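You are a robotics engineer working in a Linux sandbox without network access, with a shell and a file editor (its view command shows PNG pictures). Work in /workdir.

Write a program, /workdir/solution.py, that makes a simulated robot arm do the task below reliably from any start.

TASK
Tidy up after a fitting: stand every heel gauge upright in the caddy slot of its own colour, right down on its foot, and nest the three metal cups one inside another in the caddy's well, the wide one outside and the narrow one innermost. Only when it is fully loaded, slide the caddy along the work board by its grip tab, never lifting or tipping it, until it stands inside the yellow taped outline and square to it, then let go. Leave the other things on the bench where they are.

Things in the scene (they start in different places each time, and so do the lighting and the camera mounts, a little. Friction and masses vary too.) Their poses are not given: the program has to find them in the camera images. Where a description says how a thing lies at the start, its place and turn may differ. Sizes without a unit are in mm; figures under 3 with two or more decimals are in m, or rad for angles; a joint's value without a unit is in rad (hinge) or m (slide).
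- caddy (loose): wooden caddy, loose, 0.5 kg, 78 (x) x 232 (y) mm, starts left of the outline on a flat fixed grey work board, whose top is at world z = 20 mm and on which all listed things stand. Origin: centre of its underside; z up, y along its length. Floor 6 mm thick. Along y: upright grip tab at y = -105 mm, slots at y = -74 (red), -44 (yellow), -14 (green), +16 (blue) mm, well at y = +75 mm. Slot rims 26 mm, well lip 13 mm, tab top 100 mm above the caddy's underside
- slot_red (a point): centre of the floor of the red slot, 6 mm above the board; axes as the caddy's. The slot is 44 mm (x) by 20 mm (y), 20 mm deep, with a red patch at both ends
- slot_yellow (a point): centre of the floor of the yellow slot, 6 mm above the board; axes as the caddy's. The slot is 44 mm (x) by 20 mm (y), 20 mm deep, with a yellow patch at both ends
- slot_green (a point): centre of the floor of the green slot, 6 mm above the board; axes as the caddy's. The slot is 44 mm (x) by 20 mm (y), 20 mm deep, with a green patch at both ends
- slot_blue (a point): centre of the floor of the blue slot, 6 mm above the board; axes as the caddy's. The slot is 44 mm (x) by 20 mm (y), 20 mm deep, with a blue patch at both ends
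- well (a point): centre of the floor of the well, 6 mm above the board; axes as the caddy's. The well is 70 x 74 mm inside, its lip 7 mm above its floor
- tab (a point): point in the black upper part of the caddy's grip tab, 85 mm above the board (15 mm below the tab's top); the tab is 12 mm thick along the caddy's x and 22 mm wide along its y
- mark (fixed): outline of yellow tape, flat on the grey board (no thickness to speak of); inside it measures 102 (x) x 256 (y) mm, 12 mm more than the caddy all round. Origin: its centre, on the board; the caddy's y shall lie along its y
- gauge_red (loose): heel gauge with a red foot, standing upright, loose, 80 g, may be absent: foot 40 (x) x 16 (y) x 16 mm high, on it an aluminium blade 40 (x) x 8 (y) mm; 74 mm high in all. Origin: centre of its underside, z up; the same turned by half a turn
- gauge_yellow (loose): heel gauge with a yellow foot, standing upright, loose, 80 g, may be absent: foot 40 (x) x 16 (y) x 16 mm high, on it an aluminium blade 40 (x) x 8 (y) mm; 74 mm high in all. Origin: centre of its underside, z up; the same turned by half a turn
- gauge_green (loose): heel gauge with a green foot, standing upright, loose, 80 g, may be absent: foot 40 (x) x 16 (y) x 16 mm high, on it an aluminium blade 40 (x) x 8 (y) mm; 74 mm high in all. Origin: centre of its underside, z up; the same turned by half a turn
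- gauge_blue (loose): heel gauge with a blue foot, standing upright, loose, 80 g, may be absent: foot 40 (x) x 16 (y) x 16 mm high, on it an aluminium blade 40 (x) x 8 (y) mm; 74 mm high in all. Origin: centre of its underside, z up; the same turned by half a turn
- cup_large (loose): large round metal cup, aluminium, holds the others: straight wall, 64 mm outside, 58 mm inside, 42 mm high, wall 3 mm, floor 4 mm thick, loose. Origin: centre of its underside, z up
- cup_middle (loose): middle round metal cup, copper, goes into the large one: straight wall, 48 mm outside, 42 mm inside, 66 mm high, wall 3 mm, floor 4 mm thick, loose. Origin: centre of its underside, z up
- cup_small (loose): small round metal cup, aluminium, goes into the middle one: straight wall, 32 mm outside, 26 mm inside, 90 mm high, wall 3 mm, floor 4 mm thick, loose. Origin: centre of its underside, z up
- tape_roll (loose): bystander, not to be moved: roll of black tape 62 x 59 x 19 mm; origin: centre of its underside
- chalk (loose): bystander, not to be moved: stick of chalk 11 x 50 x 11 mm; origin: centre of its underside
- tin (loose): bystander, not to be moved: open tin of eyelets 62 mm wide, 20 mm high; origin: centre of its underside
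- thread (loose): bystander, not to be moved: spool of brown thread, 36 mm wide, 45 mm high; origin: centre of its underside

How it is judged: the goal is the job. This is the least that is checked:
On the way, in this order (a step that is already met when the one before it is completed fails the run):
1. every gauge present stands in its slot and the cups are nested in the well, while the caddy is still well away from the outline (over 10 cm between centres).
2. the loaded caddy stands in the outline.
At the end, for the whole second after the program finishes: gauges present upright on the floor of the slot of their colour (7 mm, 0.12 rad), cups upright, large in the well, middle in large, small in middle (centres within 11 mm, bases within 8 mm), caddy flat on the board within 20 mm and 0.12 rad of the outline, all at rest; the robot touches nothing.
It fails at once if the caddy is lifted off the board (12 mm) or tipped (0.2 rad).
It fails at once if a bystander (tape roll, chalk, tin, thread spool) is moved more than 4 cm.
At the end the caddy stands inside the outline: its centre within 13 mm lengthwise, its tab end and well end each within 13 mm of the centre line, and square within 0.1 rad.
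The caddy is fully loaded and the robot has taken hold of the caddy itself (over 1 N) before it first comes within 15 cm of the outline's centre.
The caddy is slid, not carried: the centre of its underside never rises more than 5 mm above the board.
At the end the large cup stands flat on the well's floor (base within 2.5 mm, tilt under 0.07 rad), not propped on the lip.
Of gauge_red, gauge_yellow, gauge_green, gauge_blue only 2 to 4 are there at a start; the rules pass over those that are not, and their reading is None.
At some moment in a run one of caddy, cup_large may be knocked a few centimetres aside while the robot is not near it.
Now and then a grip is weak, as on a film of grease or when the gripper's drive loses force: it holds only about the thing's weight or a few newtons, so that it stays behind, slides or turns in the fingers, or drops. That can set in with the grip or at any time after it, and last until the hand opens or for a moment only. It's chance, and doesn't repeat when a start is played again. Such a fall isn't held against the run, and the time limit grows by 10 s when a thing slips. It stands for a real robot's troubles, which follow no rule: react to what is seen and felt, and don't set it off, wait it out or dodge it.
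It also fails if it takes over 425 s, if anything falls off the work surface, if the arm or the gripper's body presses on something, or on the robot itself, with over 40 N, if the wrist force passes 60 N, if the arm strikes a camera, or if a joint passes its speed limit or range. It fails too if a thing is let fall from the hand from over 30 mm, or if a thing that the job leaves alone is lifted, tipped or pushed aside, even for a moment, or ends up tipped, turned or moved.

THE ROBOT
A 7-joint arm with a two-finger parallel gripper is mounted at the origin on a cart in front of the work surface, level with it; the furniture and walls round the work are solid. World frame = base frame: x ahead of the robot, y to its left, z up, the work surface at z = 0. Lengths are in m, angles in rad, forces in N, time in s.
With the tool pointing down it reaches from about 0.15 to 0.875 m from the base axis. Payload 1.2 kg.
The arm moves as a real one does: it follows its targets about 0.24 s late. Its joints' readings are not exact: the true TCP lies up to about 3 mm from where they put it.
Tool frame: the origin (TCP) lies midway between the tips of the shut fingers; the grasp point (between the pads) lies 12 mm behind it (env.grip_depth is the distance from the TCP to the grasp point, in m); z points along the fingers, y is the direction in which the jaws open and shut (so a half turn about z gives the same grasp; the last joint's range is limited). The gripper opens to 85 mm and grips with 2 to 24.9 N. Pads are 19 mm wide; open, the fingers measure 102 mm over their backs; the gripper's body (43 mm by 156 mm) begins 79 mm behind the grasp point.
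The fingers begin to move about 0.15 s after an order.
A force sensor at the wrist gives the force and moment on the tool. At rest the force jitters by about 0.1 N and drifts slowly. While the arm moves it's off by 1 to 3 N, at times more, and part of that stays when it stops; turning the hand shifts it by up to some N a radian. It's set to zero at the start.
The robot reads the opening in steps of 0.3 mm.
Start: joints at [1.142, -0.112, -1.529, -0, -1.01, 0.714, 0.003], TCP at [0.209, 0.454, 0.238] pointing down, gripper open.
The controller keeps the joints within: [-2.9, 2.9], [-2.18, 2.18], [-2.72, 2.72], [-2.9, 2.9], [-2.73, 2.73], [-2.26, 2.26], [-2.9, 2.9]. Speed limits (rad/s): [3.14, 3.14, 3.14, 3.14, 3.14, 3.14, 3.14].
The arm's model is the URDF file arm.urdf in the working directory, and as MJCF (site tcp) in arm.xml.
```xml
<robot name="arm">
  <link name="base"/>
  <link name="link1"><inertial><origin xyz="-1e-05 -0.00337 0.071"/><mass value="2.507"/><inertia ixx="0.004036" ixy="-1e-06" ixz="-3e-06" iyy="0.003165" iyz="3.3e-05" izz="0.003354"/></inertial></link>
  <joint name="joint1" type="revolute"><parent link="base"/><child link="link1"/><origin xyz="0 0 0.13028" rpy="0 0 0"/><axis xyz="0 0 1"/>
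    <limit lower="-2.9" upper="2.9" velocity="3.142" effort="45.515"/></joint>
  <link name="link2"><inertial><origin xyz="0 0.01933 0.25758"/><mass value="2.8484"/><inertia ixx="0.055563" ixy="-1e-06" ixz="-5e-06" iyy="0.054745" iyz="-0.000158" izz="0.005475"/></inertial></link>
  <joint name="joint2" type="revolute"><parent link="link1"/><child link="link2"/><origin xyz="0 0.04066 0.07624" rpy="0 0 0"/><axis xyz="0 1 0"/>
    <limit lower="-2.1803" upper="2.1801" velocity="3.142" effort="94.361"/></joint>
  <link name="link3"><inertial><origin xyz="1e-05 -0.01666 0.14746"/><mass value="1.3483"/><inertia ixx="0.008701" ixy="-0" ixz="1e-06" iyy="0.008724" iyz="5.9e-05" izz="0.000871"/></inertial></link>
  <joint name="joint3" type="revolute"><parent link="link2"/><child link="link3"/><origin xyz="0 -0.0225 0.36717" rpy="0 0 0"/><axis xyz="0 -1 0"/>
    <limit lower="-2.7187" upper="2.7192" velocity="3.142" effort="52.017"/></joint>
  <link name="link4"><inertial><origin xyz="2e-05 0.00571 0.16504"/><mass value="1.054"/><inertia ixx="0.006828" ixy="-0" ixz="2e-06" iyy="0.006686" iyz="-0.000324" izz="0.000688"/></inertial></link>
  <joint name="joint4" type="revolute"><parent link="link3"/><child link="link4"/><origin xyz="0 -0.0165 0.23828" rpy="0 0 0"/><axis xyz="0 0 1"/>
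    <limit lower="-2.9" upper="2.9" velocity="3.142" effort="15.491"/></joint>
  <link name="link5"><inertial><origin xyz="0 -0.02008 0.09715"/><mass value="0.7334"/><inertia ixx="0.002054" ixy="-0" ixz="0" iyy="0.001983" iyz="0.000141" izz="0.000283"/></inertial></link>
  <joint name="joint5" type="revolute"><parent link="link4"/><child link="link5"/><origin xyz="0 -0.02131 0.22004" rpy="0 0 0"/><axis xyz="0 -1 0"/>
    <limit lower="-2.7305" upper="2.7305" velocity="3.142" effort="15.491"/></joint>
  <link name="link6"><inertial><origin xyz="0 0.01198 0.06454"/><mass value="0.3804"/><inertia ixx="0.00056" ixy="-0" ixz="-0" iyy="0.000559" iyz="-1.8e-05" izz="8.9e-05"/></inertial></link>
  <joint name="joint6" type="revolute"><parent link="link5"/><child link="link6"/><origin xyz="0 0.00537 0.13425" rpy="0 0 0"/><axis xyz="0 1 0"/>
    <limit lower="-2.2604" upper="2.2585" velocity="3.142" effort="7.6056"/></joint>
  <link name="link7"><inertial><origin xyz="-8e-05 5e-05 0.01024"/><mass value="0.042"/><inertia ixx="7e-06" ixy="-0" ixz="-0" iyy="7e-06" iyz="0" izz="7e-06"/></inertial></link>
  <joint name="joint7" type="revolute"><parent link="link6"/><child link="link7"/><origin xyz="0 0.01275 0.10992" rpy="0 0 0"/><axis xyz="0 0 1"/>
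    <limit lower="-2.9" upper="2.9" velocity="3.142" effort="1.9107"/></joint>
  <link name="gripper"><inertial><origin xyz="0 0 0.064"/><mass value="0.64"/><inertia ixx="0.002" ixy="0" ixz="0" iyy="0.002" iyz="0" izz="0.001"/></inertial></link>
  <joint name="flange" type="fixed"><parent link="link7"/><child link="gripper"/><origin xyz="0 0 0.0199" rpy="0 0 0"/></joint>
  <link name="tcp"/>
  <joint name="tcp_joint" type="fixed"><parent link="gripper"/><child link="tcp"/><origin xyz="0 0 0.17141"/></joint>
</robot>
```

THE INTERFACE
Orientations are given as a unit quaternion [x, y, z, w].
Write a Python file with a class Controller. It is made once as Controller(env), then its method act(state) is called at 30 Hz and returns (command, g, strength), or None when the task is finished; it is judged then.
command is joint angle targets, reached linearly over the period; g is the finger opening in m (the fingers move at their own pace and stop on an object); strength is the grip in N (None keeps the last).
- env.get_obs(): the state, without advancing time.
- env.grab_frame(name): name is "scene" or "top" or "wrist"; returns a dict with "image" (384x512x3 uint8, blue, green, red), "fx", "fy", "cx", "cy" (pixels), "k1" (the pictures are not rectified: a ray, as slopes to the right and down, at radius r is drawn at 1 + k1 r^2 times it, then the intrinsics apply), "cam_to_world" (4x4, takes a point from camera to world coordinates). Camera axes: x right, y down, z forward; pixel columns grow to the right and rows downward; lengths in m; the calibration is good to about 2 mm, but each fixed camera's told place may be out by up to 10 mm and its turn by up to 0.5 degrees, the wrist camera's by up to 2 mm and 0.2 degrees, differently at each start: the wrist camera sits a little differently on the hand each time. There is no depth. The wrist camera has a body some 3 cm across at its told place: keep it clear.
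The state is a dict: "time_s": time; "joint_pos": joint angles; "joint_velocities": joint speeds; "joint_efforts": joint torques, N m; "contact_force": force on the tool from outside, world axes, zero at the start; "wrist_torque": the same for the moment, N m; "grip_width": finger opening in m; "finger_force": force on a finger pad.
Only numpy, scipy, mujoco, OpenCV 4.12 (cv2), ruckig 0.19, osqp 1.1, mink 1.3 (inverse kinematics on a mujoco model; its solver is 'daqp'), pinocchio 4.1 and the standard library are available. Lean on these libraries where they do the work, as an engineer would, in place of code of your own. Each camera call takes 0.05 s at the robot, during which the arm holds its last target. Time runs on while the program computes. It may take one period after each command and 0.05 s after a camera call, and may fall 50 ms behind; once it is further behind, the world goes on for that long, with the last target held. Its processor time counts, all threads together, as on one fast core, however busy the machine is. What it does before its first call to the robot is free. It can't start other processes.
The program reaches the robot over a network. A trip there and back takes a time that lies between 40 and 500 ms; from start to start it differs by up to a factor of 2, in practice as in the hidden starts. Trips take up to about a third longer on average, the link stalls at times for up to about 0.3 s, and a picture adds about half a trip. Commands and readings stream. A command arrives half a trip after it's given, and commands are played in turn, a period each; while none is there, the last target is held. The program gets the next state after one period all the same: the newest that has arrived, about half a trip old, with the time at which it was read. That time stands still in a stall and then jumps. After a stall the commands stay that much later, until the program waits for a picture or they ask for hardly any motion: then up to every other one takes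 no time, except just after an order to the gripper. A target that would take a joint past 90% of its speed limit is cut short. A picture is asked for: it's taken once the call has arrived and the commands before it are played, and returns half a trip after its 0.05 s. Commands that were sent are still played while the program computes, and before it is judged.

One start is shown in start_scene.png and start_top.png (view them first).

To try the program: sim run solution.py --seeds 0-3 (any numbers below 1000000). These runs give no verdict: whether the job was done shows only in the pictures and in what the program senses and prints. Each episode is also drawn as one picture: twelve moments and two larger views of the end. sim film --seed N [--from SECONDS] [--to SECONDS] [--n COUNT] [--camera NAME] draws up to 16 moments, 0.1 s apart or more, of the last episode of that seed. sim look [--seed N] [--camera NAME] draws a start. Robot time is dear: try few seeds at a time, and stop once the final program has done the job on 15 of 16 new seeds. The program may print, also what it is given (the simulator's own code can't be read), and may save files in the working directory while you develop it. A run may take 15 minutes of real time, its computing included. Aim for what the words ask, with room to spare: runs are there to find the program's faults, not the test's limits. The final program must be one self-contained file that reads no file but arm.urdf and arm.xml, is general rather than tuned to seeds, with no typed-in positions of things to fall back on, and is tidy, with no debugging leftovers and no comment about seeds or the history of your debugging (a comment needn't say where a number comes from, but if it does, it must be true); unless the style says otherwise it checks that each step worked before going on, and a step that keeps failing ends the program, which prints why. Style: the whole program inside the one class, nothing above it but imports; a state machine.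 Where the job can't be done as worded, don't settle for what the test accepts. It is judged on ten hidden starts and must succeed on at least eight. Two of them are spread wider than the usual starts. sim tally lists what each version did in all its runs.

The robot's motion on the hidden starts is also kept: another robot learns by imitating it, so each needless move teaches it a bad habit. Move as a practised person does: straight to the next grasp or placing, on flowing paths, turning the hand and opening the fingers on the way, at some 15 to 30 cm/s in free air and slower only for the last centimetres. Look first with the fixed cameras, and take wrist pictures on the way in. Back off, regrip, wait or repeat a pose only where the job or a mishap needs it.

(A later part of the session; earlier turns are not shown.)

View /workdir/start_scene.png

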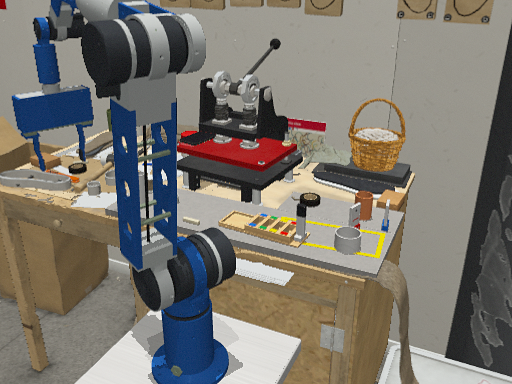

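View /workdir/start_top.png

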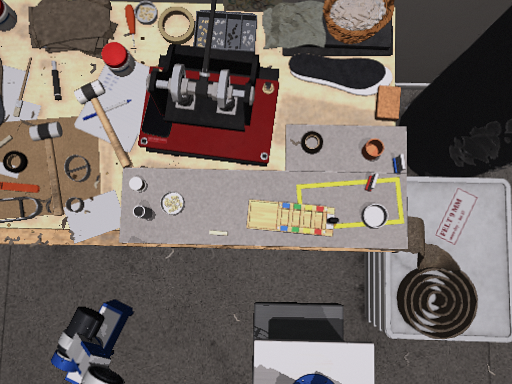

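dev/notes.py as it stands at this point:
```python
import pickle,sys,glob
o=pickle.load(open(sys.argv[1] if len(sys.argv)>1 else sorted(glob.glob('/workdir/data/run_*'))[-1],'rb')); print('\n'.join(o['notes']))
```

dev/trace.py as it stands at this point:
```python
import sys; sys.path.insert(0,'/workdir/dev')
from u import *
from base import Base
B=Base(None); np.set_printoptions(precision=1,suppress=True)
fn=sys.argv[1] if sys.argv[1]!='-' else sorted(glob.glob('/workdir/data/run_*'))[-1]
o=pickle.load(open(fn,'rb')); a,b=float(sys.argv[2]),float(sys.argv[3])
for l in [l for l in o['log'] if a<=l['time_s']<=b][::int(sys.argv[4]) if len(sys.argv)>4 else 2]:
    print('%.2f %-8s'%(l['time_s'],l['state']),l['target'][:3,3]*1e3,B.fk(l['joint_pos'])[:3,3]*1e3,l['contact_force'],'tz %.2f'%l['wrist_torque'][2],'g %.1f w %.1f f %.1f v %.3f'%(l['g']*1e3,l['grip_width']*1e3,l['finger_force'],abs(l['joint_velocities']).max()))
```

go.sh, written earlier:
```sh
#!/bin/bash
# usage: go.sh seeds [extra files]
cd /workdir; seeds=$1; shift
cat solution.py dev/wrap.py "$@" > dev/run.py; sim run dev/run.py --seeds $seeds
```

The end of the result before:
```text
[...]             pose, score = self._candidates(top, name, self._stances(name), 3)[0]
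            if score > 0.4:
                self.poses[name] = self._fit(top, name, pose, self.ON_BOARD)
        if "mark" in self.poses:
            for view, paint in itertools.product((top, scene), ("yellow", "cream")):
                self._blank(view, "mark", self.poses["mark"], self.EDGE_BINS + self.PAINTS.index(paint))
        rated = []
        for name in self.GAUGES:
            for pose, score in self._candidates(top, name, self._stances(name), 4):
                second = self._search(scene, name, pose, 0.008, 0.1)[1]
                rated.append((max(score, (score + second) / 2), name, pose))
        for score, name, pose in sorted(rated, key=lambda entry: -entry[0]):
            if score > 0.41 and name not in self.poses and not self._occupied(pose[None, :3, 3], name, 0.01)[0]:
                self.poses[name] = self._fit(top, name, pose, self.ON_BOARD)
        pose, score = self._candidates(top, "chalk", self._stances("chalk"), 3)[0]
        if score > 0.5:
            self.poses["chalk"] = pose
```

```bash
cd /workdir && cat dev/drop.py dev/c1.py dev/c2.py dev/go.sh dev/wrap.py; python dev/notes.py data/run_1799228104_cf85.pkl | tail -40; sim tally
```

```bash
cd /workdir && python dev/trace.py data/run_1799228104_cf85.pkl 44 54 5; cat dev/t_plan.py
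```

```text

_Dev2=Controller
class Controller(_Dev2):
    """Development only: lets each thing fall once, at a random moment of its first carry."""
    fell=None; until=-1; count=0
    def act(s,st):
        if s.fell is None: s.fell=set(); s.rng=np.random.default_rng(); s.plan={}
        r=super().act(st)
        if r is None: return r
        if s.state in('carry','seat') and s.thing not in s.fell and s.held is not None:
            s.plan.setdefault(s.thing,int(s.rng.uniform(*WHEN)) if s.thing.startswith(WHO) else 10**6); s.plan[s.thing]-=1
            if s.plan[s.thing]<=0: s.fell.add(s.thing); s.until=len(s.log)+8; s.note('DROP',s.thing,s.state,s.target[:3,3]*1e3)
        return (r[0],min(s.width+0.01,.085),r[2]) if len(s.log)<s.until else r
WHO=('gauge',)
WHEN=(10,60)
WHO=('cup',)
WHEN=(10,60)
#!/bin/bash
# usage: go.sh seeds [extra files]
cd /workdir; seeds=$1; shift
cat solution.py dev/wrap.py "$@" > dev/run.py; sim run dev/run.py --seeds $seeds

import pickle, time, os
_Sol = Controller
class _Env:
    def __init__(s, env, c): s.e=env; s.c=c; s.grip_depth=env.grip_depth
    def get_obs(s): return s.e.get_obs()
    def grab_frame(s, n):
        f=s.e.grab_frame(n); c=s.c
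        c.pics.append(dict(f,cam=n,state=c.state,thing=c.thing,obs=s.e.get_obs(),held=c.held,poses=dict(c.poses),loaded=dict(c.loaded),target=c.target,board_z=c.board_z,mount=c.mount)); return f
class Controller(_Sol):
    def __init__(s, env):
        s.pics=[]; s.log=[]; s.notes=[]; super().__init__(_Env(env,s)); s.file=f'data/run_{int(time.time())}_{os.urandom(2).hex()}.pkl'; s.last=None
        np.set_printoptions(precision=1,suppress=True,linewidth=200)
    def note(s,*a): s.notes.append('%6.2f '%s.reading['time_s']+' '.join(str(x) for x in a))
    def _support(s,v,n,p,slack=1):
        r=super()._support(v,n,p,slack)
        if slack and not s.quiet: s.note('   sup',n,'%.2f'%r,p[:3,3]*1e3,'yaw %.3f up %.3f'%(s._yaw(p),p[2,2]))
        return r
    quiet=False
    def _find_fallen(s,v,n,place):
        s.quiet=True; r=super()._find_fallen(v,n,place); s.quiet=False
        s.note('   fallen',n,place*1e3)
        if r is not None: s._support(v,n,r)
        return r
    def _find_held(s,v):
        a=s.held; r=super()._find_held(v); s.note('   held',a[:3,3]*1e3,'->',s.held[:3,3]*1e3,'pitch %.3f'%s.held[0,2]); return r
    def act(s, st):
        t=time.process_time()
        try: r=super().act(st)
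        except Exception:
            s.dump(); raise
        t=time.process_time()-t
        if s.state!=s.last or t>0.03: s.note(s.state,s.thing,'cpu %.2f'%t); s.last=s.state
        s.log.append(dict(st,state=s.state,thing=s.thing,target=s.target,g=s.opening,q=s.commanded.q.copy()))
        if r is None or len(s.log)%900==0: s.dump()
        if r is None: print(s.file)
        return r
    def dump(s): pickle.dump(dict(pics=s.pics,log=s.log,notes=s.notes),open(s.file,'wb'))
 23.50 grasp cup_small cpu 0.05
 24.98 carry cup_small cpu 0.01
 27.46    sup cup_small 0.86 [534.2 154.7 126.6] yaw -0.154 up 1.000
 27.46    sup cup_small 0.86 [534.1 154.7 126.4] yaw -0.154 up 1.000
 27.46    sup cup_small 0.86 [534.2 154.7 126.6] yaw -0.154 up 1.000
 27.46    held [ 0.  0. 69.] -> [ 0.7  0.4 69.9] pitch 0.000
 27.46    sup caddy 0.92 [517.3  88.8  18.3] yaw -0.162 up 1.000
 27.46    sup cup_large 0.94 [530.5 162.5  23.8] yaw -0.162 up 1.000
 27.46    sup cup_middle 0.96 [531.7 161.9  26.1] yaw -0.162 up 1.000
 27.46 seat cup_small cpu 0.14
 30.42 reach gauge_red cpu 0.00
 32.53    sup gauge_red 0.95 [473.9 370.   18.3] yaw -0.212 up 1.000
 32.53 grasp gauge_red cpu 0.08
 34.07 carry gauge_red cpu 0.01
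 35.34 DROP gauge_red carry [493.4 150.9 201.3]
 36.52 hunt gauge_red cpu 0.04
 37.76    sup caddy 0.94 [518.   89.8  17.8] yaw -0.161 up 1.000
 37.76    sup gauge_red 0.10 [511.6  16.2  23.9] yaw -0.143 up 1.000
 37.76    sup gauge_red 0.24 [513.   10.1  43.9] yaw -0.195 up 1.000
 37.76    fallen gauge_red [505.7  17. ]
 37.76    sup gauge_red 0.89 [449.9 112.4  28. ] yaw -1.397 up -0.108
 37.76 inspect gauge_red cpu 1.88
 41.08    sup gauge_red 0.98 [450.1 111.5  29.6] yaw -1.407 up -0.106
 41.08    sup gauge_red 0.99 [449.9 111.6  28.3] yaw -1.407 up -0.096
 41.08 pick_up gauge_red cpu 0.24
 43.79 put_down gauge_red cpu 0.03
 47.29 inspect gauge_red cpu 0.00
 48.54    sup gauge_red 0.99 [507.6 304.7  28.7] yaw -1.570 up 0.097
 48.54    sup gauge_red 0.99 [507.4 304.8  28.2] yaw -1.570 up 0.064
 48.54 pick_up gauge_red cpu 0.15
 51.86 put_down gauge_red cpu 0.03
 52.79 inspect gauge_red cpu 0.00
 54.11    sup gauge_red 0.99 [502.  303.4  28.5] yaw -1.575 up 0.104
 54.11    sup gauge_red 0.90 [502.4 303.5  28.9] yaw -1.587 up -0.069
 54.11 pick_up gauge_red cpu 0.16
 59.87 put_down gauge_red cpu 0.04
 65.47 reach gauge_red cpu 0.01
 68.10    sup gauge_red 0.95 [469.6 306.3  19. ] yaw -2.629 up 1.000
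 68.10 grasp gauge_red cpu 0.08
 69.62 carry gauge_red cpu 0.01
version 1, dev/probe0.py: 1 runs, on seeds 0; peak wrist force 0 N, highest fall 0 mm, largest shift of a thing to be left alone 0 mm
version 2, dev/probe1.py: 1 runs, on seeds 0; peak wrist force 15 N, highest fall 0 mm, largest shift of a thing to be left alone 0 mm
version 3, dev/probe2.py: 12 runs, on seeds 1-2,5-6,8,10-11,14,18-20,23; peak wrist force 0 N, highest fall 0 mm, largest shift of a thing to be left alone 0 mm
version 4, dev/run.py: 1 runs, on seeds 0; peak wrist force 10 N, highest fall 0 mm, largest shift of a thing to be left alone 0 mm
version 5, dev/run.py: 4 runs, on seeds 1-4; peak wrist force 10 N, highest fall 0 mm, largest shift of a thing to be left alone 0 mm
version 6, dev/run.py: 1 runs, on seeds 5; peak wrist force 6 N, highest fall 85 mm, largest shift of a thing to be left alone 0 mm
version 7, dev/run.py: 1 runs, on seeds 6; peak wrist force 6 N, highest fall 83 mm, largest shift of a thing to be left alone 0 mm
version 8, dev/run.py: 1 runs, on seeds 5; peak wrist force 60 N, highest fall 93 mm, largest shift of a thing to be left alone 10 mm
version 9, dev/run.py: 1 runs, on seeds 6; peak wrist force 12 N, highest fall 74 mm, largest shift of a thing to be left alone 0 mm
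The program as it stands hasn't run.
```

```text
44.01 put_down [413.9 105.6  34.7] [414.  105.7  21. ] [ 0.3 -0.5  0.7] tz 0.01 g 0.0 w 39.6 f 24.9 v 0.002
44.19 put_down [413.9 105.6  65.2] [414.  105.7  21. ] [ 0.3 -0.6  0.9] tz 0.02 g 0.0 w 39.6 f 24.9 v 0.002
44.36 put_down [414.5 107.8  98.5] [412.2 105.2  21.3] [ 1.3 -0.5 -0.9] tz 0.02 g 0.0 w 39.6 f 24.9 v 0.168
44.52 put_down [419.4 125.8 126.5] [411.2 104.5  37.2] [ 0.7 -0.1 -1.5] tz 0.01 g 0.0 w 39.6 f 24.9 v 0.217
44.68 put_down [427.8 156.9 135.5] [413.8 105.1  66.6] [ 2.2 -1.  -1. ] tz 0.02 g 0.0 w 39.6 f 24.9 v 0.288
44.84 put_down [436.4 189.1 135.7] [416.2 109.6  97.5] [ 1.9 -1.3 -0.4] tz 0.02 g 0.0 w 39.6 f 24.9 v 0.373
45.02 put_down [445.1 221.3 132.3] [422.8 130.4 125.7] [ 0.5 -0.1 -1.4] tz 0.02 g 0.0 w 39.6 f 24.9 v 0.427
45.18 put_down [453.8 253.5 111.6] [429.3 157.  134.9] [-0.4 -0.9 -0.9] tz 0.01 g 0.0 w 39.6 f 24.9 v 0.486
45.36 put_down [462.1 284.6  82.1] [438.3 189.5 137.2] [ 1.8 -1.2  0.4] tz 0.01 g 0.0 w 39.6 f 24.9 v 0.479
45.52 put_down [466.9 302.4  64. ] [447.7 221.7 130.5] [ 0.8 -0.3  0.4] tz 0.01 g 0.0 w 39.6 f 24.9 v 0.475
45.68 put_down [467.5 304.5  61.8] [455.9 252.2 111.2] [ 1.7 -3.1 -1.7] tz 0.03 g 0.0 w 39.6 f 24.9 v 0.525
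45.86 put_down [467.5 304.5  58.3] [463.3 283.6  84.7] [2.2 0.4 0.7] tz 0.03 g 0.0 w 39.6 f 24.9 v 0.398
46.02 put_down [467.5 304.5  45.9] [465.9 299.3  70. ] [ 2.   0.1 -1.2] tz 0.01 g 0.0 w 39.6 f 24.9 v 0.170
46.19 put_down [467.5 304.5  35.2] [467.4 303.7  63.9] [ 1.6 -0.7 -0.6] tz 0.02 g 0.0 w 39.6 f 24.9 v 0.056
46.35 put_down [467.5 304.5  27.6] [468.5 304.8  59. ] [ 1.  -1.2 -0.3] tz 0.05 g 0.0 w 39.6 f 24.9 v 0.092
46.52 put_down [467.5 304.5  21. ] [469.7 305.6  47.1] [ 0.5  0.1 -0.4] tz 0.04 g 0.0 w 39.6 f 24.9 v 0.085
46.69 put_down [467.5 304.5  20.3] [467.8 304.5  35.9] [ 1.  -0.9 -0.5] tz 0.02 g 0.0 w 39.6 f 24.9 v 0.086
46.86 put_down [467.5 304.5  20.3] [468.  304.5  29.7] [ 0.1 -1.2  8.7] tz 0.03 g 52.0 w 39.6 f 24.9 v 0.017
47.02 put_down [467.5 304.5  20.3] [470.3 304.9  27.4] [ 0.  -1.2  9.1] tz 0.03 g 52.0 w 39.6 f 24.9 v 0.023
47.18 put_down [467.5 304.5  20.3] [470.6 304.9  26.8] [-0.3 -1.6 11.9] tz 0.04 g 52.0 w 39.6 f 24.9 v 0.002
47.36 inspect  [467.5 304.5  21.1] [469.  303.9  21.8] [ 0.2 -0.3 -0.6] tz 0.03 g 52.0 w 49.4 f 0.0 v 0.101
47.52 inspect  [467.5 304.5  34.3] [468.5 303.9  20. ] [ 1.1 -0.3  0.2] tz 0.04 g 85.0 w 51.9 f 0.0 v 0.014
47.68 inspect  [467.5 304.5  64.9] [468.1 304.4  20. ] [ 1.1 -0.3  0. ] tz 0.04 g 85.0 w 51.9 f 0.0 v 0.006
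47.86 inspect  [467.5 304.5  94.2] [465.9 303.5  20.3] [ 1.2  0.6 -0.8] tz 0.03 g 85.0 w 51.9 f 0.0 v 0.085
48.01 inspect  [467.5 304.5 105.1] [464.  302.4  33.8] [ 0.8 -0.6  0. ] tz 0.03 g 85.0 w 61.1 f 0.0 v 0.164
48.73 pick_up  [467.5 304.5 105.5] [467.2 304.4 104.5] [ 1.  -0.7  0. ] tz 0.02 g 52.0 w 84.5 f 0.0 v 0.008
48.88 pick_up  [466.5 304.5 105.5] [467.2 304.5 105. ] [ 1.  -0.6  0.1] tz 0.04 g 52.0 w 84.5 f 0.0 v 0.004
49.06 pick_up  [463.6 304.6 105.5] [467.4 304.5 105.3] [ 0.9 -0.3 -0.1] tz 0.02 g 52.0 w 84.5 f 0.0 v 0.007
49.23 pick_up  [460.2 304.6 103.9] [470.1 303.5 108. ] [ 2.2 -0.8 -0.4] tz 0.02 g 52.0 w 68.4 f 0.0 v 0.243
49.39 pick_up  [456.8 304.7  88.5] [466.9 303.  107.4] [ 1.4 -1.7  0.5] tz 0.01 g 52.0 w 53.0 f 0.0 v 0.544
49.54 pick_up  [453.8 304.8  66.3] [464.  302.7 107.2] [ 1.2 -1.1  0. ] tz 0.01 g 52.0 w 52.2 f 0.0 v 0.702
49.72 pick_up  [452.7 304.8  56.2] [461.1 301.7 102.5] [0.4 0.1 1.4] tz -0.01 g 52.0 w 51.9 f 0.0 v 1.127
49.89 pick_up  [452.7 304.8  55.6] [457.6 300.8  85.7] [-0.4 -0.8 -0.2] tz -0.01 g 52.0 w 51.9 f 0.0 v 1.453
50.03 pick_up  [452.7 304.8  51.5] [453.9 302.8  69.9] [-0.8 -0.5 -0.1] tz -0.05 g 52.0 w 51.9 f 0.0 v 1.092
50.22 pick_up  [452.8 304.8  50.7] [451.8 306.   60.4] [-1.3 -0.8  0.1] tz -0.03 g 52.0 w 51.9 f 0.0 v 0.360
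50.38 pick_up  [456.6 304.8  46.4] [452.1 307.2  58.1] [-0.8 -0.5  0.5] tz -0.04 g 52.0 w 51.9 f 0.0 v 0.118
50.55 pick_up  [461.6 304.8  40.7] [452.6 306.1  54.5] [-0.3 -0.5 -0.4] tz -0.04 g 52.0 w 51.9 f 0.0 v 0.036
50.72 pick_up  [466.6 304.8  35.1] [453.5 306.1  51.2] [-0.8 -0.5 -0.1] tz -0.03 g 52.0 w 51.9 f 0.0 v 0.068
50.89 pick_up  [471.5 304.8  29.5] [457.  304.8  45.1] [-0.8 -1.1  0. ] tz -0.03 g 52.0 w 51.9 f 0.0 v 0.110
51.05 pick_up  [475.5 304.8  24.9] [460.8 303.3  38.4] [-0.7 -1.1  0. ] tz -0.04 g 52.0 w 51.9 f 0.0 v 0.118
51.23 pick_up  [475.8 304.8  24.6] [466.2 303.2  32.7] [-0.5 -1.4  0.2] tz -0.04 g 52.0 w 51.9 f 0.0 v 0.121
51.39 pick_up  [475.8 304.8  24.6] [471.5 304.1  28.5] [-0.5 -0.2 -0.2] tz -0.04 g 0.0 w 51.9 f 0.0 v 0.106
51.55 pick_up  [475.8 304.8  24.6] [475.1 303.5  25.7] [-1.  -0.1 -0.2] tz -0.05 g 0.0 w 51.9 f 0.0 v 0.042
51.73 pick_up  [475.8 304.8  24.6] [477.  302.6  25. ] [-0.6 -0.8  0.5] tz -0.03 g 0.0 w 51.1 f 0.2 v 0.028
51.89 put_down [475.8 304.8  24.8] [476.6 303.9  25. ] [-0.3 -0.5  0.3] tz -0.05 g 0.0 w 39.9 f 25.0 v 0.005
52.03 put_down [475.8 304.8  34.1] [476.7 303.9  25. ] [-0.5 -0.3  0.6] tz -0.02 g 0.0 w 39.9 f 11.4 v 0.011
52.21 put_down [475.8 304.8  60.7] [476.3 304.4  25. ] [-0.4 -0.8  0.9] tz -0.07 g 0.0 w 39.9 f 6.8 v 0.007
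52.39 put_down [475.5 304.6  87.3] [475.4 304.8  25.2] [-0.6 -0.3 -1. ] tz -0.04 g 0.0 w 39.9 f 6.6 v 0.110
52.56 put_down [474.6 304.2  96.9] [474.7 304.5  37.9] [-1.4 -1.9 -1.7] tz -0.04 g 0.0 w 39.3 f 6.6 v 0.336
52.73 put_down [474.1 304.   97.1] [474.4 306.7  63.1] [ 0.  -0.7 -0.4] tz -0.05 g 0.0 w 3.9 f 0.0 v 0.782
52.89 inspect  [474.1 304.   98.9] [473.5 307.   84.5] [-0.5  0.6  0.3] tz -0.03 g 85.0 w 0.6 f 0.0 v 1.332
53.04 inspect  [473.5 304.2 107.8] [474.3 306.3  95.4] [ 0.  -0.7 -0.4] tz -0.01 g 85.0 w 0.6 f 0.0 v 1.054
53.22 inspect  [472.3 304.4 110.6] [474.4 304.5  98.4] [-0.7 -0.2  0.2] tz -0.03 g 85.0 w 3.3 f 0.0 v 0.359
53.38 inspect  [471.1 304.7 110.6] [471.4 306.2 101.4] [ 0.2 -1.4  0.4] tz -0.03 g 85.0 w 23.2 f 0.0 v 0.442
53.55 inspect  [470.6 304.8 110.6] [470.6 306.1 107.3] [-1.1 -0.9  0.5] tz -0.01 g 85.0 w 44.6 f 0.0 v 0.812
53.72 pick_up  [470.5 304.8 110.6] [470.  305.7 109.8] [ 0.1 -0.5 -0. ] tz -0.01 g 52.0 w 66.4 f 0.0 v 0.819
# offline: random fallen poses in surveyed scenes, ideal arm; checks planning and the executed paths
import sys; sys.path.insert(0,'dev')
from replay import *
rng=np.random.default_rng(int(sys.argv[1])); import collections; tally=collections.Counter()
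def run(gen,stat,ignore):
    while True:
        q=C.commanded.q.copy()
        try: next(gen)
        except StopIteration as e: return e.value
        C.reading['joint_pos']=C.commanded.q.copy(); C.reading['grip_width']=max(C.opening,C.width if C.opening==0 else 0); C.reading['finger_force']=20*(C.opening==0)
        d,t=C._difference(C._tcp(C.commanded),C.target); stat['n']+=1
        stat['err']=max(stat['err'],np.linalg.norm(d)*1e3); stat['v']=max(stat['v'],abs(C.commanded.q-q).max()*30); stat['j4']=max(stat['j4'],abs(q[3]))
        if stat['n']%3==0:
            a,b=C._clearance(C._tcp(C.commanded),C.reading['grip_width'],ignore); stat['f']=min(stat['f'],a*1e3); stat['r']=min(stat['r'],b*1e3)
for seed in (0,1,5,6,8,10,14,19,20,23):
    o=pickle.load(open(f'data/s_{seed}.pkl','rb')); C.poses={'press':C.poses['press']}; C.board_z=.02; C.loaded={}
    V=[C._prepare(o[c]) for c in ('top','scene')]; [C._register(v) for v in V]; C._find_all(*V); P0=dict(C.poses); C.wanted=[n for n in (*C.CUPS,*C.GAUGES) if n in P0]
    C.commanded.update(o['q']); C.posture_task.set_target(o['q']); C.mount=np.linalg.inv(C._tcp(C.commanded))@o['wrist']['cam_to_world']
    for k in range(5):
        C.poses=dict(P0); n=C.thing=C.wanted[rng.integers(len(C.wanted))]; C.tries={}; C.held=None
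        tilt=[(np.pi/2,0,0)]*4+[(np.pi,0,0)] if n in C.CUPS else [(1.64,0,0)]*4+[(0,np.pi/2,0)]; tilt=tilt[rng.integers(5)]
        while True:
            pts=C._board_points(0.005,0.02); pts=pts[pts[:,1]<0.42]; p=C._pose(pts[rng.integers(len(pts))])@C._resting(n,C._pose(rotvec=(0,0,rng.uniform(0,6.28)))@C._pose(rotvec=tilt),.02)
            if not C._occupied(C._apply(p,C.models[n].points),n,0).any(): break
        C.poses[n]=p; C.commanded.update(o['q']); C.target=C._down(C._centre(n,p)+(0,0,.12),0); C._follow(C.commanded,C.target,40,.1)
        C.reading=dict(time_s=0,joint_pos=C.commanded.q.copy(),joint_velocities=np.zeros(7),contact_force=np.zeros(3),grip_width=.085,finger_force=0); C.opening=.085
        stat=dict(n=0,err=0,v=0,f=99,r=99,j4=0); t=time.process_time(); seq=[]; st='pick_up'; x=C._centre(n,p)
        t=time.process_time(); C._plan_pick_up(n); t=time.process_time()-t
        for i in range(3):
            st=run(C._pick_up(),stat,n); seq.append(st)
            if st!='put_down': break
            seq.append('lean %.0f'%np.degrees(np.arccos(-C.held[2,2]))); st=run(C._put_down(),stat,n)
            if st!='choose': break
            run(C._travel(C._down(C._centre(n,C.poses[n])+(0,0,.1),0),.085),stat,n)
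            if C._upright(C.poses[n]): st='OK'; break
        tally[st]+=1; print(seed,n,np.round(tilt,1),(x[:2]*1e3).round(),p[:2,2].round(1),seq,st,'plan %.1fs'%t,' '.join('%s %.1f'%kv for kv in stat.items()))
print(tally)
```

```bash
cd /workdir && cat > dev/weak.py <<'E'
import pickle,glob,sys
for f in sys.argv[1:] or sorted(glob.glob('data/run_*.pkl')):
    L=pickle.load(open(f,'rb'))['log']; out=[]; last=None; grips=0; prev=1
    for l in L:
        if l['g']==0 and prev!=0: grips+=1
        prev=l['g']
        if l['g']==0 and l['state'] in('carry','align','seat','slide','put_down','check_outline') and l['finger_force']<14 and l['grip_width']>0.004:
            if last is None or l['time_s']-last>0.5: out.append([l['time_s'],l['state'],l['thing'],l['finger_force'],0])
            out[-1][4]+=1; out[-1][3]=min(out[-1][3],l['finger_force']); last=l['time_s']
    print(f,grips,[('%.1f'%a,b,c,'%.1f'%d,e) for a,b,c,d,e in out])
E
python dev/weak.py
```

```text
data/run_17992270320.pkl 8 [('5.8', 'carry', 'cup_large', '7.7', 38), ('7.6', 'seat', 'cup_large', '14.0', 33), ('9.2', 'seat', 'cup_large', '14.0', 44), ('15.2', 'carry', 'cup_middle', '14.0', 72), ('18.1', 'seat', 'cup_middle', '14.0', 26), ('19.5', 'seat', 'cup_middle', '14.0', 59), ('26.5', 'carry', 'cup_small', '14.0', 77), ('29.8', 'seat', 'cup_small', '14.0', 28), ('31.2', 'seat', 'cup_small', '14.0', 70), ('38.2', 'carry', 'gauge_red', '14.0', 47), ('40.2', 'seat', 'gauge_red', '14.0', 38), ('42.0', 'seat', 'gauge_red', '14.0', 43), ('47.5', 'carry', 'gauge_yellow', '14.0', 58), ('50.1', 'carry', 'gauge_yellow', '14.0', 19), ('51.3', 'seat', 'gauge_yellow', '14.0', 34), ('52.9', 'seat', 'gauge_yellow', '14.0', 37), ('58.3', 'carry', 'gauge_green', '14.0', 59), ('60.7', 'seat', 'gauge_green', '14.0', 35), ('62.4', 'seat', 'gauge_green', '14.0', 34), ('64.9', 'carry', 'gauge_green', '14.0', 23), ('66.8', 'seat', 'gauge_green', '14.0', 19), ('68.5', 'seat', 'gauge_green', '14.0', 18), ('70.4', 'seat',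 'gauge_green', '14.0', 11), ('71.3', 'seat', 'gauge_green', '14.0', 27), ('72.7', 'seat', 'gauge_green', '14.0', 31), ('78.2', 'carry', 'gauge_blue', '14.0', 48), ('80.5', 'seat', 'gauge_blue', '14.0', 35), ('82.2', 'seat', 'gauge_blue', '14.0', 22), ('83.6', 'seat', 'gauge_blue', '14.0', 13), ('84.6', 'carry', 'gauge_blue', '14.0', 103)]
data/run_17992272472.pkl 8 [('7.8', 'carry', 'cup_large', '14.0', 65), ('10.8', 'seat', 'cup_large', '14.0', 70), ('18.0', 'carry', 'cup_middle', '14.0', 61), ('20.7', 'seat', 'cup_middle', '14.0', 71), ('27.2', 'carry', 'cup_small', '13.7', 43), ('29.3', 'seat', 'cup_small', '13.9', 81), ('37.2', 'carry', 'gauge_red', '14.0', 55), ('39.8', 'seat', 'gauge_red', '14.0', 61), ('46.2', 'carry', 'gauge_yellow', '12.1', 59), ('48.9', 'seat', 'gauge_yellow', '14.0', 55), ('55.4', 'carry', 'gauge_green', '13.3', 59), ('58.1', 'seat', 'gauge_green', '14.0', 56), ('64.8', 'carry', 'gauge_blue', '14.0', 60), ('67.5', 'seat', 'gauge_blue', '14.0', 55)]
data/run_17992272473.pkl 6 [('7.4', 'carry', 'cup_large', '13.9', 61), ('9.9', 'seat', 'cup_large', '13.9', 62), ('16.4', 'carry', 'cup_middle', '14.0', 53), ('19.2', 'seat', 'cup_middle', '14.0', 67), ('26.0', 'carry', 'cup_small', '14.0', 64), ('28.7', 'seat', 'cup_small', '14.0', 77), ('35.1', 'carry', 'gauge_yellow', '14.0', 64), ('38.0', 'seat', 'gauge_yellow', '14.0', 42), ('43.5', 'carry', 'gauge_green', '14.0', 54), ('45.8', 'seat', 'gauge_green', '14.0', 53)]
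data/run_1799227677_9288.pkl 4 [('15.9', 'carry', 'cup_middle', '9.2', 57), ('18.4', 'seat', 'cup_middle', '9.2', 100), ('37.4', 'carry', 'gauge_red', '0.0', 6)]
data/run_1799227740_6599.pkl 3 [('7.1', 'carry', 'cup_large', '0.0', 19), ('25.0', 'carry', 'cup_middle', '0.0', 18)]
data/run_1799228104_cf85.pkl 8 [('35.7', 'carry', 'gauge_red', '0.0', 12), ('52.0', 'put_down', 'gauge_red', '0.0', 20), ('60.1', 'put_down', 'gauge_red', '14.0', 147)]
data/run_1799228203_e8de.pkl 13 [('9.0', 'seat', 'cup_large', '0.0', 14), ('16.2', 'carry', 'cup_middle', '0.0', 18), ('58.0', 'carry', 'cup_small', '0.0', 17)]
```

```bash
cd /workdir && for f in data/run_17992270320.pkl data/run_17992272472.pkl data/run_1799227677_9288.pkl; do python dev/notes.py $f | grep held; echo; done; python - <<'E'
import pickle
for f,a,b in(('data/run_17992270320.pkl',5.3,8),('data/run_17992272472.pkl',45.8,48.5),('data/run_1799227677_9288.pkl',15.4,17.5),('data/run_1799228104_cf85.pkl',59.5,65)):
    L=pickle.load(open(f,'rb'))['log']
    print([('%.1f'%l['finger_force']) for l in L if a<l['time_s']<b][::2])
E
```

```text
  7.48    held [ 0.  0. 25.] -> [ 0.8  0.2 24.6] pitch 0.000
  9.08    held [ 0.8  0.2 24.6] -> [ 0.8  0.3 24.6] pitch 0.000
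 17.94    held [ 0.  0. 45.] -> [-0.3  0.4 44.9] pitch 0.000
 19.33    held [-0.3  0.4 44.9] -> [-0.3  0.4 44.8] pitch 0.000
 29.63    held [ 0.  0. 69.] -> [-0.5  0.9 68.8] pitch 0.000
 31.08    held [-0.5  0.9 68.8] -> [-0.6  0.9 68.4] pitch 0.000
 40.07    held [ 0.  0. 51.] -> [ 0.3  0.1 51. ] pitch 0.000
 41.84    held [ 0.3  0.1 51. ] -> [ 0.4  0.1 50.9] pitch 0.000
 49.81    held [ 0.  0. 51.] -> [ 0.2  0.  51. ] pitch 0.000
 51.12    held [ 0.2  0.  51. ] -> [ 0.3  0.  51. ] pitch 0.000
 52.73    held [ 0.3  0.  51. ] -> [ 0.2  0.1 50.9] pitch 0.000
 60.58    held [ 0.  0. 51.] -> [-1.2 -0.3 45.5] pitch -0.024
 62.27    held [-1.2 -0.3 45.5] -> [-1.2 -0.3 45.5] pitch 0.000
 64.76    held [-1.2 -0.3 45.5] -> [21.9 -4.  41.7] pitch -0.391
 66.71    held [21.9 -4.  41.7] -> [22.4 -0.7 41.8] pitch -0.392
 68.36    held [22.4 -0.7 41.8] -> [22.3 -0.6 41.9] pitch -0.392
 71.18    held [22.3 -0.6 41.9] -> [22.8 -0.5 41.9] pitch -0.392
 72.61    held [22.8 -0.5 41.9] -> [24.3  0.  44.1] pitch -0.401
 80.38    held [ 0.  0. 51.] -> [-1.5 -0.3 45.3] pitch -0.022
 82.03    held [-1.5 -0.3 45.3] -> [-1.5 -0.3 45.3] pitch 0.000
 84.47    held [-1.5 -0.3 45.3] -> [24.9  0.  43.2] pitch -0.421
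 86.29    held [24.9  0.  43.2] -> [24.7 -0.2 42.4] pitch -0.419
 87.89    held [24.7 -0.2 42.4] -> [24.8 -0.1 42.4] pitch -0.419

 10.64    held [ 0.  0. 25.] -> [ 1.   0.9 24.8] pitch 0.000
 20.52    held [ 0.  0. 45.] -> [-0.1  0.8 45.5] pitch 0.000
 29.14    held [ 0.  0. 69.] -> [ 1.  1. 69.] pitch 0.000
 39.66    held [ 0.  0. 51.] -> [-0.1  0.4 50.9] pitch 0.000
 48.71    held [ 0.  0. 51.] -> [-0.2  0.5 51. ] pitch 0.000
 57.90    held [ 0.  0. 51.] -> [-0.1  0.7 51. ] pitch 0.000
 67.35    held [-0.  0. 51.] -> [ 0.7  0.4 51. ] pitch 0.000

  9.35    held [ 0.  0. 25.] -> [ 0.1  0.4 24.7] pitch 0.000
 18.20    held [ 0.  0. 45.] -> [ 0.8  0.6 45. ] pitch 0.000
 28.82    held [ 0.  0. 69.] -> [ 0.7  0.4 70.4] pitch 0.000

['0.0', '0.0', '0.0', '0.0', '0.0', '0.0', '0.0', '0.0', '14.0', '14.0', '14.0', '14.0', '14.0', '14.0', '14.0', '14.0', '14.0', '14.0', '14.0', '14.0', '14.0', '14.0', '14.0', '14.0', '14.0', '14.0', '14.0', '14.0', '14.0', '14.0', '14.0', '14.0', '14.0']
['0.0', '0.0', '0.0', '0.0', '0.0', '0.0', '0.0', '14.0', '14.0', '14.0', '14.0', '14.0', '14.0', '14.0', '14.0', '14.0', '14.0', '14.0', '14.0', '14.0', '14.0', '14.0', '14.0', '14.0', '14.0', '14.0', '14.0', '14.0', '14.0', '14.0', '14.0', '14.0', '14.0', '14.0', '14.0', '14.0']
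['0.0', '0.0', '0.0', '0.0', '0.0', '18.0', '18.0', '18.0', '10.8', '9.3', '9.3', '9.2', '9.2', '9.2', '9.2', '9.2', '9.2', '9.2', '9.2', '9.2', '9.2', '9.2', '9.2', '9.2', '9.2', '9.2', '9.2', '9.2', '9.2', '9.2', '9.2', '9.2']
['0.0', '0.0', '0.0', '0.0', '0.0', '24.8', '24.8', '24.9', '14.4', '14.0', '14.0', '14.0', '14.0', '14.0', '14.0', '14.0', '14.0', '14.0', '14.0', '14.0', '14.0', '14.0', '14.0', '14.0', '14.0', '14.0', '14.0', '14.0', '14.0', '14.0', '14.0', '14.0', '14.0', '14.0', '14.0', '14.0', '14.0', '14.0', '14.0', '14.0', '14.0', '14.0', '14.0', '14.0', '14.0', '14.0', '14.0', '14.0', '14.0', '14.0', '14.0', '14.0', '14.0', '14.0', '14.0', '14.0', '14.0', '14.0', '14.0', '14.0', '14.0', '14.0', '14.0', '14.0', '14.0', '14.0', '14.0', '14.0', '14.0', '14.0', '14.0', '14.0', '14.0', '14.0', '14.0', '14.0', '14.0', '14.0', '14.0', '14.0', '14.0', '14.0']
```

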